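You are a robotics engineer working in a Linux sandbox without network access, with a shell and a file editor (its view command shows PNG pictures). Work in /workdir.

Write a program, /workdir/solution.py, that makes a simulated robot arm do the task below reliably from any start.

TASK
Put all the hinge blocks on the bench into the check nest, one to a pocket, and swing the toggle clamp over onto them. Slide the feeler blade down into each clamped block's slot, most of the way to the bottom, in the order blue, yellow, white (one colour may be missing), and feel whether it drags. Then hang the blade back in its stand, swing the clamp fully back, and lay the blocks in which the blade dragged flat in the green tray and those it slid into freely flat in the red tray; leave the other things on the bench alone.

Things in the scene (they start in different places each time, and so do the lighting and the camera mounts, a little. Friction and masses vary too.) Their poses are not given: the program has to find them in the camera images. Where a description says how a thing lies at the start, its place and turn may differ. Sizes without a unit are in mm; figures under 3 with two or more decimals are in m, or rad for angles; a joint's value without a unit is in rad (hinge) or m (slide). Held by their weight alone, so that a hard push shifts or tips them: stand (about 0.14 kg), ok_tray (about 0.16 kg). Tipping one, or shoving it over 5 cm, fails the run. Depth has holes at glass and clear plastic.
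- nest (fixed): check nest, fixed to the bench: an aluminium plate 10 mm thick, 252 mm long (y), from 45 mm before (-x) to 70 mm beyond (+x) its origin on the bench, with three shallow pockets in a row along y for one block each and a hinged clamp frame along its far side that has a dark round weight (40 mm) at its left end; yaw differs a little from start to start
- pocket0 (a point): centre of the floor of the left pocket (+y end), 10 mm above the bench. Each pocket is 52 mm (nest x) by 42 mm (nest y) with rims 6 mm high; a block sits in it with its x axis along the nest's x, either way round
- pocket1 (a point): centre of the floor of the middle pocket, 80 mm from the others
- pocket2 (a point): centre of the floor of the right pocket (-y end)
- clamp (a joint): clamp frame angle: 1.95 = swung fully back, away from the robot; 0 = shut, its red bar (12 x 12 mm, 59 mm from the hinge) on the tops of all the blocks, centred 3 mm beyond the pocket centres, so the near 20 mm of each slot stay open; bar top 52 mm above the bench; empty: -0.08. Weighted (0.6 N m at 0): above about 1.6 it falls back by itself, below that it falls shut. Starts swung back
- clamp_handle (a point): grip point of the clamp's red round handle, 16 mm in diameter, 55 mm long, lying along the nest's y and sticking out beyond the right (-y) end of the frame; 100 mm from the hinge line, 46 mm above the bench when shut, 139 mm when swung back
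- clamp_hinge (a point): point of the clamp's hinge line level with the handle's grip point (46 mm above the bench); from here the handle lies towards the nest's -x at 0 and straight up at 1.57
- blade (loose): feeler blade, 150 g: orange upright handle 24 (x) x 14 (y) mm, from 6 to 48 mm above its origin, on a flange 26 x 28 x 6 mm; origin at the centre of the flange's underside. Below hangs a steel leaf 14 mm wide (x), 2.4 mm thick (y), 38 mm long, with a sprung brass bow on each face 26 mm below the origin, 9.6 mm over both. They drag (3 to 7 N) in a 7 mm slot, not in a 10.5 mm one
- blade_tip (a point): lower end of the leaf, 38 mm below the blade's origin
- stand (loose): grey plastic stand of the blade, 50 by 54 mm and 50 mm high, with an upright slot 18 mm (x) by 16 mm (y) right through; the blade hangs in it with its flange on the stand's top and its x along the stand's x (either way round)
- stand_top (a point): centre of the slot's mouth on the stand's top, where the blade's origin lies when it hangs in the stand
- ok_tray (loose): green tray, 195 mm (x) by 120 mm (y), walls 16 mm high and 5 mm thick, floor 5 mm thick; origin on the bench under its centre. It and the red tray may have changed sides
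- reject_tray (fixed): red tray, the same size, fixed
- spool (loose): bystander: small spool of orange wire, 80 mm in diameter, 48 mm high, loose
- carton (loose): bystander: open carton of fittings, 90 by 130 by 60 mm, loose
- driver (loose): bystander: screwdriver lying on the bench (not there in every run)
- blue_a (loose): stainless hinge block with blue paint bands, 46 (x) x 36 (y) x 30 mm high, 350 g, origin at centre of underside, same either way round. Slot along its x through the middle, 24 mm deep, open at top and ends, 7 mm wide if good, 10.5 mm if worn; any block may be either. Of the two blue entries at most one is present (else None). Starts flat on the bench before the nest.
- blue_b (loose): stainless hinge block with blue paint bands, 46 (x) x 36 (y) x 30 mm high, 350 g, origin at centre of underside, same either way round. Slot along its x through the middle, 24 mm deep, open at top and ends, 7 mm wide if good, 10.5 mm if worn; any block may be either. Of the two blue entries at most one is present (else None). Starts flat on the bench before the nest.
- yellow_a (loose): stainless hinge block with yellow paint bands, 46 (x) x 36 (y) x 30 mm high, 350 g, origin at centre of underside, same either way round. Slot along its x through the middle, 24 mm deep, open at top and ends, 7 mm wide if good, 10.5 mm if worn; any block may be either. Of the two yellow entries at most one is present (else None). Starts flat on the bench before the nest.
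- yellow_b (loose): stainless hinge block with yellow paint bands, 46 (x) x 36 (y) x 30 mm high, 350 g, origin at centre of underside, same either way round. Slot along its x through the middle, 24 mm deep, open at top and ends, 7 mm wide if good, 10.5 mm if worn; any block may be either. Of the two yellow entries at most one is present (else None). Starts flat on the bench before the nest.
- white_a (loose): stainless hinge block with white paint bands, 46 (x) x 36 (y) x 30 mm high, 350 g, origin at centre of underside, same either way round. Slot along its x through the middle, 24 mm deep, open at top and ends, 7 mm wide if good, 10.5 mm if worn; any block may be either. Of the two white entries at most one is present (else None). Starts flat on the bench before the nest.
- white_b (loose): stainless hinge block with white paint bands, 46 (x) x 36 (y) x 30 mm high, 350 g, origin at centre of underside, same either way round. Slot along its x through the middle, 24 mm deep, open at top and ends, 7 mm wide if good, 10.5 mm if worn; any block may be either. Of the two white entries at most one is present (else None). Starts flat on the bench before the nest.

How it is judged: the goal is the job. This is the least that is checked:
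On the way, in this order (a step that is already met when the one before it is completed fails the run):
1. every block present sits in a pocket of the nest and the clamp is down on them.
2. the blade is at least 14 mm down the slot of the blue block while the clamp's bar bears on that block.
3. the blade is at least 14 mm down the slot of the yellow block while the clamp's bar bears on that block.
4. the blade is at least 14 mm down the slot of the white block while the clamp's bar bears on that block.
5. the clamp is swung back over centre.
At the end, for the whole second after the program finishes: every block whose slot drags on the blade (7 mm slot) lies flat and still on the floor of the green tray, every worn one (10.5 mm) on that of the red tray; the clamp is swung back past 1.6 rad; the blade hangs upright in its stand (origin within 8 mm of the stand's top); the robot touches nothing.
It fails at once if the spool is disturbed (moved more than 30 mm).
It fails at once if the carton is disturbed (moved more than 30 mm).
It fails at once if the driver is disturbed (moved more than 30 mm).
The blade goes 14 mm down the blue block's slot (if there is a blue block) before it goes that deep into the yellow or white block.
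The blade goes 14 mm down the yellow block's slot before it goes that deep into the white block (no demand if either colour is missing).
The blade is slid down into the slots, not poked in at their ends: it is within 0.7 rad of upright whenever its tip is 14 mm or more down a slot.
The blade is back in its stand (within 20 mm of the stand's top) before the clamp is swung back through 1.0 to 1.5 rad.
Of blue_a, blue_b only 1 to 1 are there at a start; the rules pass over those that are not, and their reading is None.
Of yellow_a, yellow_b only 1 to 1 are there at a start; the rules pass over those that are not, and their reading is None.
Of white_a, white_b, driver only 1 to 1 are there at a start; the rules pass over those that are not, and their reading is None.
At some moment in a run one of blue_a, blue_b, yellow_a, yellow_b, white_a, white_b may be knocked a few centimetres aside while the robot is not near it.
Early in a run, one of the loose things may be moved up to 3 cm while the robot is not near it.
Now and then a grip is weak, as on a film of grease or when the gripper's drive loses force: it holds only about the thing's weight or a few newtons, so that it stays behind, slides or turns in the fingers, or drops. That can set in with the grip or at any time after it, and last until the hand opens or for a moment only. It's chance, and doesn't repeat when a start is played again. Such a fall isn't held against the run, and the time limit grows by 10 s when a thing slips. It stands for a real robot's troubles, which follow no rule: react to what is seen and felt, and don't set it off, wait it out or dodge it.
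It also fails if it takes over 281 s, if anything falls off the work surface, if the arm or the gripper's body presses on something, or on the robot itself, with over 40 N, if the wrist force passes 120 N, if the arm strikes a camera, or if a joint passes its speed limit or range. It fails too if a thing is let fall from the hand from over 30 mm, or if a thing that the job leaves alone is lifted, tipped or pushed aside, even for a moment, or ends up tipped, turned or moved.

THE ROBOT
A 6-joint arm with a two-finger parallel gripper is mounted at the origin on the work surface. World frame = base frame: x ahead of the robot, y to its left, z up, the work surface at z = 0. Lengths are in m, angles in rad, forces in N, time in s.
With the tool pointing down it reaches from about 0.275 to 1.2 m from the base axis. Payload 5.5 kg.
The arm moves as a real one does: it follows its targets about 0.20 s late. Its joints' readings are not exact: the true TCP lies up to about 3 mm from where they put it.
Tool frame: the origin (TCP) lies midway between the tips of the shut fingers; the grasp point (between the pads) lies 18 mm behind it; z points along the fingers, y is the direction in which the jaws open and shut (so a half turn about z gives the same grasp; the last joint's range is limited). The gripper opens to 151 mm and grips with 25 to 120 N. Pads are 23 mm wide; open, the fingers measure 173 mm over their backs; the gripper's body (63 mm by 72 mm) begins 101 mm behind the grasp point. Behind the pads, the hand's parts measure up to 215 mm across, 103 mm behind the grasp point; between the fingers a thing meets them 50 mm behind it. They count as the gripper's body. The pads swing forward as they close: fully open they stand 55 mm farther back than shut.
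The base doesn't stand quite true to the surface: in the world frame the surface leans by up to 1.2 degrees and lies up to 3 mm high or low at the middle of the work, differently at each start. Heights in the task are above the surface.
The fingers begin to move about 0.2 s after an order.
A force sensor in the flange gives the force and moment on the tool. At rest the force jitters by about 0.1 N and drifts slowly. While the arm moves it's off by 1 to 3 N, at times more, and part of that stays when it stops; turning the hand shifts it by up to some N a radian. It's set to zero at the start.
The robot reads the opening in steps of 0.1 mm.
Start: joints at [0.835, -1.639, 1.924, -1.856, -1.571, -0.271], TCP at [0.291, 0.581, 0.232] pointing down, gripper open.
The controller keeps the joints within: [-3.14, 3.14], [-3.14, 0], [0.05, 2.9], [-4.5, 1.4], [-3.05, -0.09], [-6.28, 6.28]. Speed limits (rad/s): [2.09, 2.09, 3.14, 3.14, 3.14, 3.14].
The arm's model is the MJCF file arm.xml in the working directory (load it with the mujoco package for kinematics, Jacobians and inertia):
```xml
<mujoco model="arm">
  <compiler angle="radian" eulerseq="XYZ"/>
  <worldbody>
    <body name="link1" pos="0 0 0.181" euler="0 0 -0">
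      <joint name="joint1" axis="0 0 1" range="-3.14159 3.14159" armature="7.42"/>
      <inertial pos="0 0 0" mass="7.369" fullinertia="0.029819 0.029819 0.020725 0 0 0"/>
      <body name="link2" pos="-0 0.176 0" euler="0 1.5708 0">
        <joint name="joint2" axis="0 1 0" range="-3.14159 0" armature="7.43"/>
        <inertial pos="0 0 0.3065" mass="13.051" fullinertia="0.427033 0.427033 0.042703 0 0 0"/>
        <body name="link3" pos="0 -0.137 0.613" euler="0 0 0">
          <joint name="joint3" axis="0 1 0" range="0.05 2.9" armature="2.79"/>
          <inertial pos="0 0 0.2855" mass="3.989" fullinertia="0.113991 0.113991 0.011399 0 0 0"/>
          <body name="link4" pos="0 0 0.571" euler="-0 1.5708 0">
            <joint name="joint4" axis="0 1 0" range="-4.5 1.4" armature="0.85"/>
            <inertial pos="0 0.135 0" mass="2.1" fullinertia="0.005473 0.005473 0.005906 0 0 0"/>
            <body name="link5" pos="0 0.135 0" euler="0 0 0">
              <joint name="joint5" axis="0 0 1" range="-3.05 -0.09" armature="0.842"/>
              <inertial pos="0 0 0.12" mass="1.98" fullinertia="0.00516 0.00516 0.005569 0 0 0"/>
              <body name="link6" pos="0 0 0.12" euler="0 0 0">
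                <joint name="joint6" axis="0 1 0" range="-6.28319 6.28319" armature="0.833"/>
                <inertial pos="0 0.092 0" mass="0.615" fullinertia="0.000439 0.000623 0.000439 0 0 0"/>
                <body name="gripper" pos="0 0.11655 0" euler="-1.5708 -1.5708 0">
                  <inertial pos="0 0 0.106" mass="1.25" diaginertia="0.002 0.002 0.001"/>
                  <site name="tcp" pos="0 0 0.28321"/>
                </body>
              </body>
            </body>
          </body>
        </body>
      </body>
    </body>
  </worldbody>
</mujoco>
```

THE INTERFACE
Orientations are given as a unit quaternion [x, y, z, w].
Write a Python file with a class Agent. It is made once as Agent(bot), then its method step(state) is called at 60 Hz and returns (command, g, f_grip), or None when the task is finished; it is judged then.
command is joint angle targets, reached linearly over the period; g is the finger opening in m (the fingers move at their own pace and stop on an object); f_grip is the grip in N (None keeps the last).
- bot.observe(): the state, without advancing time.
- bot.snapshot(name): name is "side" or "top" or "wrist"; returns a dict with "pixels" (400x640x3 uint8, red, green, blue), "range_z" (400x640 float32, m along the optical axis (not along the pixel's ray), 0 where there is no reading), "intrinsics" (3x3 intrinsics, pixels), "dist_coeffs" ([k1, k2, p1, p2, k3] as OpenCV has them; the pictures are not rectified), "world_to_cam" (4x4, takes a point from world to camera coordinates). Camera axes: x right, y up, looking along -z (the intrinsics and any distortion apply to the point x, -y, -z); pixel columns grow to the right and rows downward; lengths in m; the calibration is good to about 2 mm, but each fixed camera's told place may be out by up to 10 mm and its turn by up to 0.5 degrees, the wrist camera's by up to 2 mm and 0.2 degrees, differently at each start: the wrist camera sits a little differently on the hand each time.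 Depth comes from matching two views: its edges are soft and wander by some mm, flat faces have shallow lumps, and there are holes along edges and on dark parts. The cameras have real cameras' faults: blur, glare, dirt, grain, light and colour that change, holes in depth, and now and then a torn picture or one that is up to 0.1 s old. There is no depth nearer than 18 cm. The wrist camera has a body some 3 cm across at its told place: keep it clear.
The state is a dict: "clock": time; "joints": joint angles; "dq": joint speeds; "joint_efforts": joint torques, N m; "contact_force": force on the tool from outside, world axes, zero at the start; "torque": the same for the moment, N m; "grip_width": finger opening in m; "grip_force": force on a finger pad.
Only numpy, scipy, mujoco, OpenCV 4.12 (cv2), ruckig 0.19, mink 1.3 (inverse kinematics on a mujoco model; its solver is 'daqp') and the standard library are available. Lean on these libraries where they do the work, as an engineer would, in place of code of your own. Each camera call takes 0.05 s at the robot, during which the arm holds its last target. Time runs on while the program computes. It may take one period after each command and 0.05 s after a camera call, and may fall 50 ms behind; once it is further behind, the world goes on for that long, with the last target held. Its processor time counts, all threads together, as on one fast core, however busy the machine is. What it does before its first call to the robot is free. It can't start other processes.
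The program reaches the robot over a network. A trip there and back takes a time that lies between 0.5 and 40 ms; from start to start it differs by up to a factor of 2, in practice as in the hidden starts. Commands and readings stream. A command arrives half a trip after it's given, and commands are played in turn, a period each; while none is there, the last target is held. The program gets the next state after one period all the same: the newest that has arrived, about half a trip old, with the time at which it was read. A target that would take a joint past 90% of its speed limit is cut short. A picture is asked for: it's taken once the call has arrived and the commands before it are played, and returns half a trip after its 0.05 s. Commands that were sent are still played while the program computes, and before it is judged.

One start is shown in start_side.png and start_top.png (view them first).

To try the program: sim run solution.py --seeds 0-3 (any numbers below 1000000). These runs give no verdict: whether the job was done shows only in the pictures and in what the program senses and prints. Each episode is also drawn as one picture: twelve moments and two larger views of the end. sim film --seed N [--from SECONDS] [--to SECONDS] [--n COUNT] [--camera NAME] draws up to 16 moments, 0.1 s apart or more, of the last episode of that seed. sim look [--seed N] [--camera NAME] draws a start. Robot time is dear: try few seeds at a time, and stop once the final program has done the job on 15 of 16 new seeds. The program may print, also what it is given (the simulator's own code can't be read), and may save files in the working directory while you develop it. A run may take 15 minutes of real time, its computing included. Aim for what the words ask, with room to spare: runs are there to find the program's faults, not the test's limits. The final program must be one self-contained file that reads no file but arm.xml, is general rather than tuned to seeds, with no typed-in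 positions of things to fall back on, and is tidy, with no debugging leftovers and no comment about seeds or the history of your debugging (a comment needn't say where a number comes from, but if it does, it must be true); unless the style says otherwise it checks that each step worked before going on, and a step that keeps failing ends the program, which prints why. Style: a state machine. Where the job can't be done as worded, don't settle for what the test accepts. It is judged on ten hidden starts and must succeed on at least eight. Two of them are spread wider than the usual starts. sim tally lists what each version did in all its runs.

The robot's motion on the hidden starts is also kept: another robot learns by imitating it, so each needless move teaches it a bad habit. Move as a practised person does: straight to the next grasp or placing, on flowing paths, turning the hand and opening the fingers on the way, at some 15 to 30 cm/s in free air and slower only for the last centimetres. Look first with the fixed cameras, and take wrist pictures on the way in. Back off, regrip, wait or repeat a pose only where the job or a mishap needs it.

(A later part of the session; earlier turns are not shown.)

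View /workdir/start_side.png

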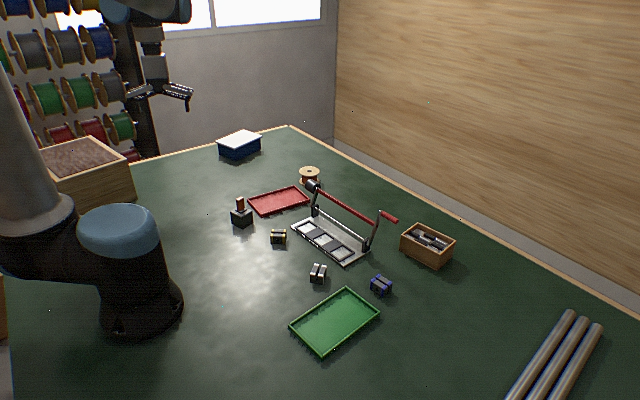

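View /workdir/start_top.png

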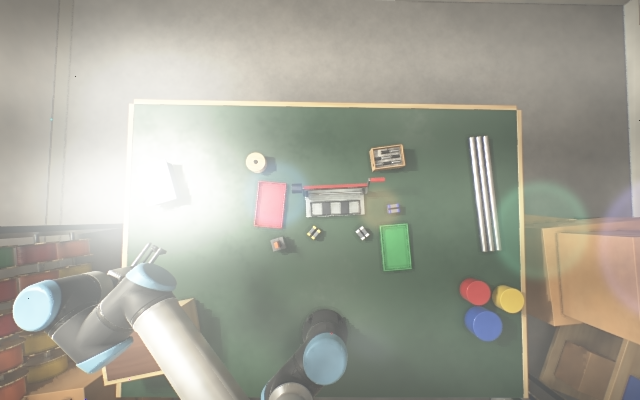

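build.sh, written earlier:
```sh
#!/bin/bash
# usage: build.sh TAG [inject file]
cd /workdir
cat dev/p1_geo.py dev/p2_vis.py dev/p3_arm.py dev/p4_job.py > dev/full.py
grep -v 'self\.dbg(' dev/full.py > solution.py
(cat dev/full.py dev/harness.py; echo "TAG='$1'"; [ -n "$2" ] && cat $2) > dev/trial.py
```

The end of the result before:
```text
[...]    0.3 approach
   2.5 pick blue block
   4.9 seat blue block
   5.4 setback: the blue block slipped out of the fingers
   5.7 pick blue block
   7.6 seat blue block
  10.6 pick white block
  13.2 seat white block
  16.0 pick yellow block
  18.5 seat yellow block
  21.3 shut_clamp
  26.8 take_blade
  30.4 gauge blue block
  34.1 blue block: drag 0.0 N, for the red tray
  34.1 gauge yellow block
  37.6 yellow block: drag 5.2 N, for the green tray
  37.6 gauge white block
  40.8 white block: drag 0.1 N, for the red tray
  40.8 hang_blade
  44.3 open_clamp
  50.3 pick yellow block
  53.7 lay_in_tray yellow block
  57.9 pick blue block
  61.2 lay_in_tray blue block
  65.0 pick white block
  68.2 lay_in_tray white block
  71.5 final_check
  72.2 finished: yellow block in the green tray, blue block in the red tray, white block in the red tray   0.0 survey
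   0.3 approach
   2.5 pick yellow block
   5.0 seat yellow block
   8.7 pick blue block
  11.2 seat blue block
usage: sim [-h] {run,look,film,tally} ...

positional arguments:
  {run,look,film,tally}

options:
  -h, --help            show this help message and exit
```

```bash
cd /workdir; export OPENBLAS_NUM_THREADS=1; dev/build.sh k dev/inj2.py; sim run dev/trial.py --seeds 15,17,18 2>&1 | cut -c1-220
```

```text
seed 15: ran (105.07 s, 0.69 s of it while the program computed)
  peaks (forces smoothed over 0.04 s; joint_speed as a share of its limit): {'wrist_N': 28.77, 'joint_speed': 0.71}
  printed:
       0.0 s  survey
    [('seat', 2, 1.2893593861748553, 0.25), ('gauge', 2, 0.44106429434336214, 0.5), ('lay_in_tray', 1, 1.0288676139661963, 0.25), ('lay_in_tray', 3, 2.1350408667086294, 0.25)]
       0.4 s  approach
       2.7 s  pick yellow block
       4.9 s  seat yellow block
       5.3 s  setback: the yellow block slipped out of the fingers
       5.6 s  pick yellow block
       7.8 s  seat yellow block
       8.2 s  setback: the yellow block slipped out of the fingers
       8.5 s  pick yellow block
      10.6 s  seat yellow block
      13.5 s  pick blue block
      16.5 s  seat blue block
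      20.1 s  pick white block
      23.4 s  seat white block
      26.4 s  shut_clamp
      31.9 s  take_blade
      35.2 s  gauge blue block
      38.8 s  blue block: drag 4.5 N, for the green tray
      38.8 s  gauge yellow block
      40.1 s  setback: the blade slipped out of the fingers
      40.1 s  take_blade
      40.7 s  the blade has moved: looking again from straight above it
      40.7 s  take_blade
      45.8 s  set_down blade
      49.4 s  take_blade
      54.6 s  hang_blade
      59.4 s  take_blade
      62.2 s  gauge yellow block
      65.6 s  yellow block: drag 0.0 N, for the red tray
      65.6 s  gauge white block
      68.9 s  white block: drag 4.8 N, for the green tray
      68.9 s  hang_blade
      72.2 s  open_clamp
      77.7 s  pick white block
      81.1 s  lay_in_tray white block
      82.7 s  setback: the white block slipped out of the fingers
      83.0 s  pick white block
      83.9 s  the white block has moved: looking again from straight above it
      83.9 s  pick white block
      86.1 s  lay_in_tray white block
      88.8 s  pick yellow block
      92.4 s  lay_in_tray yellow block
      94.8 s  setback: the grip on the yellow block is giving way
      94.8 s  lay_in_tray yellow block
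      95.1 s  setback: the yellow block slipped out of the fingers
      95.1 s  pick yellow block
      95.7 s  pick blue block
      98.7 s  lay_in_tray blue block
     102.7 s  final_check
     103.4 s  finished: blue block in the green tray, white block in the green tray, yellow block in the red tray
    log k_335
seed 17: ran (59.78 s, 3.18 s of it while the program computed)
  peaks (forces smoothed over 0.04 s; joint_speed as a share of its limit): {'wrist_N': 52.81, 'joint_speed': 0.64}
  printed:
       0.0 s  survey
    [('seat', 1, 1.8190964667300766, 0.25), ('gauge', 1, 1.1324708110886248, 0.5), ('lay_in_tray', 1, 0.8526443416009994, 0.25), ('lay_in_tray', 3, 1.7319099297676332, 0.25)]
       0.4 s  approach
       2.2 s  pick yellow block
       4.5 s  seat yellow block
       6.6 s  setback: the grip on the yellow block is giving way
       6.6 s  seat yellow block
       6.9 s  setback: the yellow block slipped out of the fingers
       7.2 s  pick yellow block
       7.8 s  pick white block
      10.6 s  seat white block
      13.3 s  pick blue block
      15.8 s  seat blue block
      18.6 s  shut_clamp
      24.1 s  take_blade
      27.4 s  gauge blue block
      29.4 s  setback: the blade slipped out of the fingers
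      29.4 s  take_blade
      29.9 s  the blade has moved: looking again from straight above it
      29.9 s  take_blade
    log k_6299
      34.5 s  setback: the fingers ran into something
      34.5 s  take_blade
    log k_6299
      39.3 s  setback: the fingers ran into something
      39.3 s  take_blade
    log k_6299
      44.0 s  setback: the fingers ran into something
      44.0 s  take_blade
    log k_6299
      48.7 s  setback: the fingers ran into something
      48.7 s  take_blade
    log k_6299
      53.5 s  setback: the fingers ran into something
      53.5 s  take_blade
    log k_6299
      58.2 s  setback: the fingers ran into something
      58.2 s  giving up: take_blade keeps failing: the fingers ran into something
    log k_6299
seed 18: ran (103.66 s, 1.19 s of it while the program computed)
  peaks (forces smoothed over 0.04 s; joint_speed as a share of its limit): {'wrist_N': 27.39, 'joint_speed': 0.63}
  printed:
       0.0 s  survey
    [('seat', 2, 1.7916330164299283, 0.25), ('gauge', 1, 1.050201144532577, 0.5), ('lay_in_tray', 1, 0.8099712243549877, 0.25), ('lay_in_tray', 3, 2.260851143828012, 0.25)]
       0.4 s  approach
       2.4 s  pick white block
       4.6 s  seat white block
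       7.5 s  pick yellow block
       9.5 s  the yellow block has moved: looking again from straight above it
       9.5 s  pick yellow block
      11.4 s  seat yellow block
      13.5 s  setback: the grip on the yellow block is giving way
      13.5 s  seat yellow block
      13.8 s  setback: the yellow block slipped out of the fingers
      13.8 s  pick yellow block
      14.4 s  pick blue block
      17.9 s  seat blue block
      21.2 s  shut_clamp
      26.7 s  take_blade
      30.2 s  gauge blue block
      32.1 s  setback: the blade slipped out of the fingers
      32.1 s  take_blade
      32.7 s  the blade has moved: looking again from straight above it
      32.7 s  take_blade
      36.5 s  set_down blade
      39.9 s  take_blade
      45.1 s  hang_blade
      49.9 s  take_blade
      53.0 s  gauge blue block
      57.1 s  blue block: drag 5.1 N, for the green tray
      57.1 s  gauge yellow block
      60.5 s  yellow block: drag 5.0 N, for the green tray
      60.5 s  gauge white block
      63.8 s  white block: drag 5.1 N, for the green tray
      63.8 s  hang_blade
      67.2 s  open_clamp
      73.1 s  pick blue block
      76.6 s  lay_in_tray blue block
      78.0 s  setback: the blue block slipped out of the fingers
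      78.2 s  pick blue block
      79.2 s  the blue block has moved: looking again from straight above it
      79.2 s  pick blue block
      81.4 s  lay_in_tray blue block
      84.9 s  pick yellow block
      88.9 s  lay_in_tray yellow block
      91.6 s  setback: the grip on the yellow block is giving way
      91.6 s  lay_in_tray yellow block
      91.8 s  setback: the yellow block slipped out of the fingers
      92.0 s  pick yellow block
      92.6 s  pick white block
      96.8 s  lay_in_tray white block
     101.4 s  final_check
     102.1 s  finished: yellow block in the green tray, white block in the green tray, blue block in the green tray
    log k_6008
seed 15 drawn, picture: /workdir/pics/film_48_15.png
seed 17 drawn, picture: /workdir/pics/film_48_17.png
seed 18 drawn, picture: /workdir/pics/film_48_18.png
3 run
```

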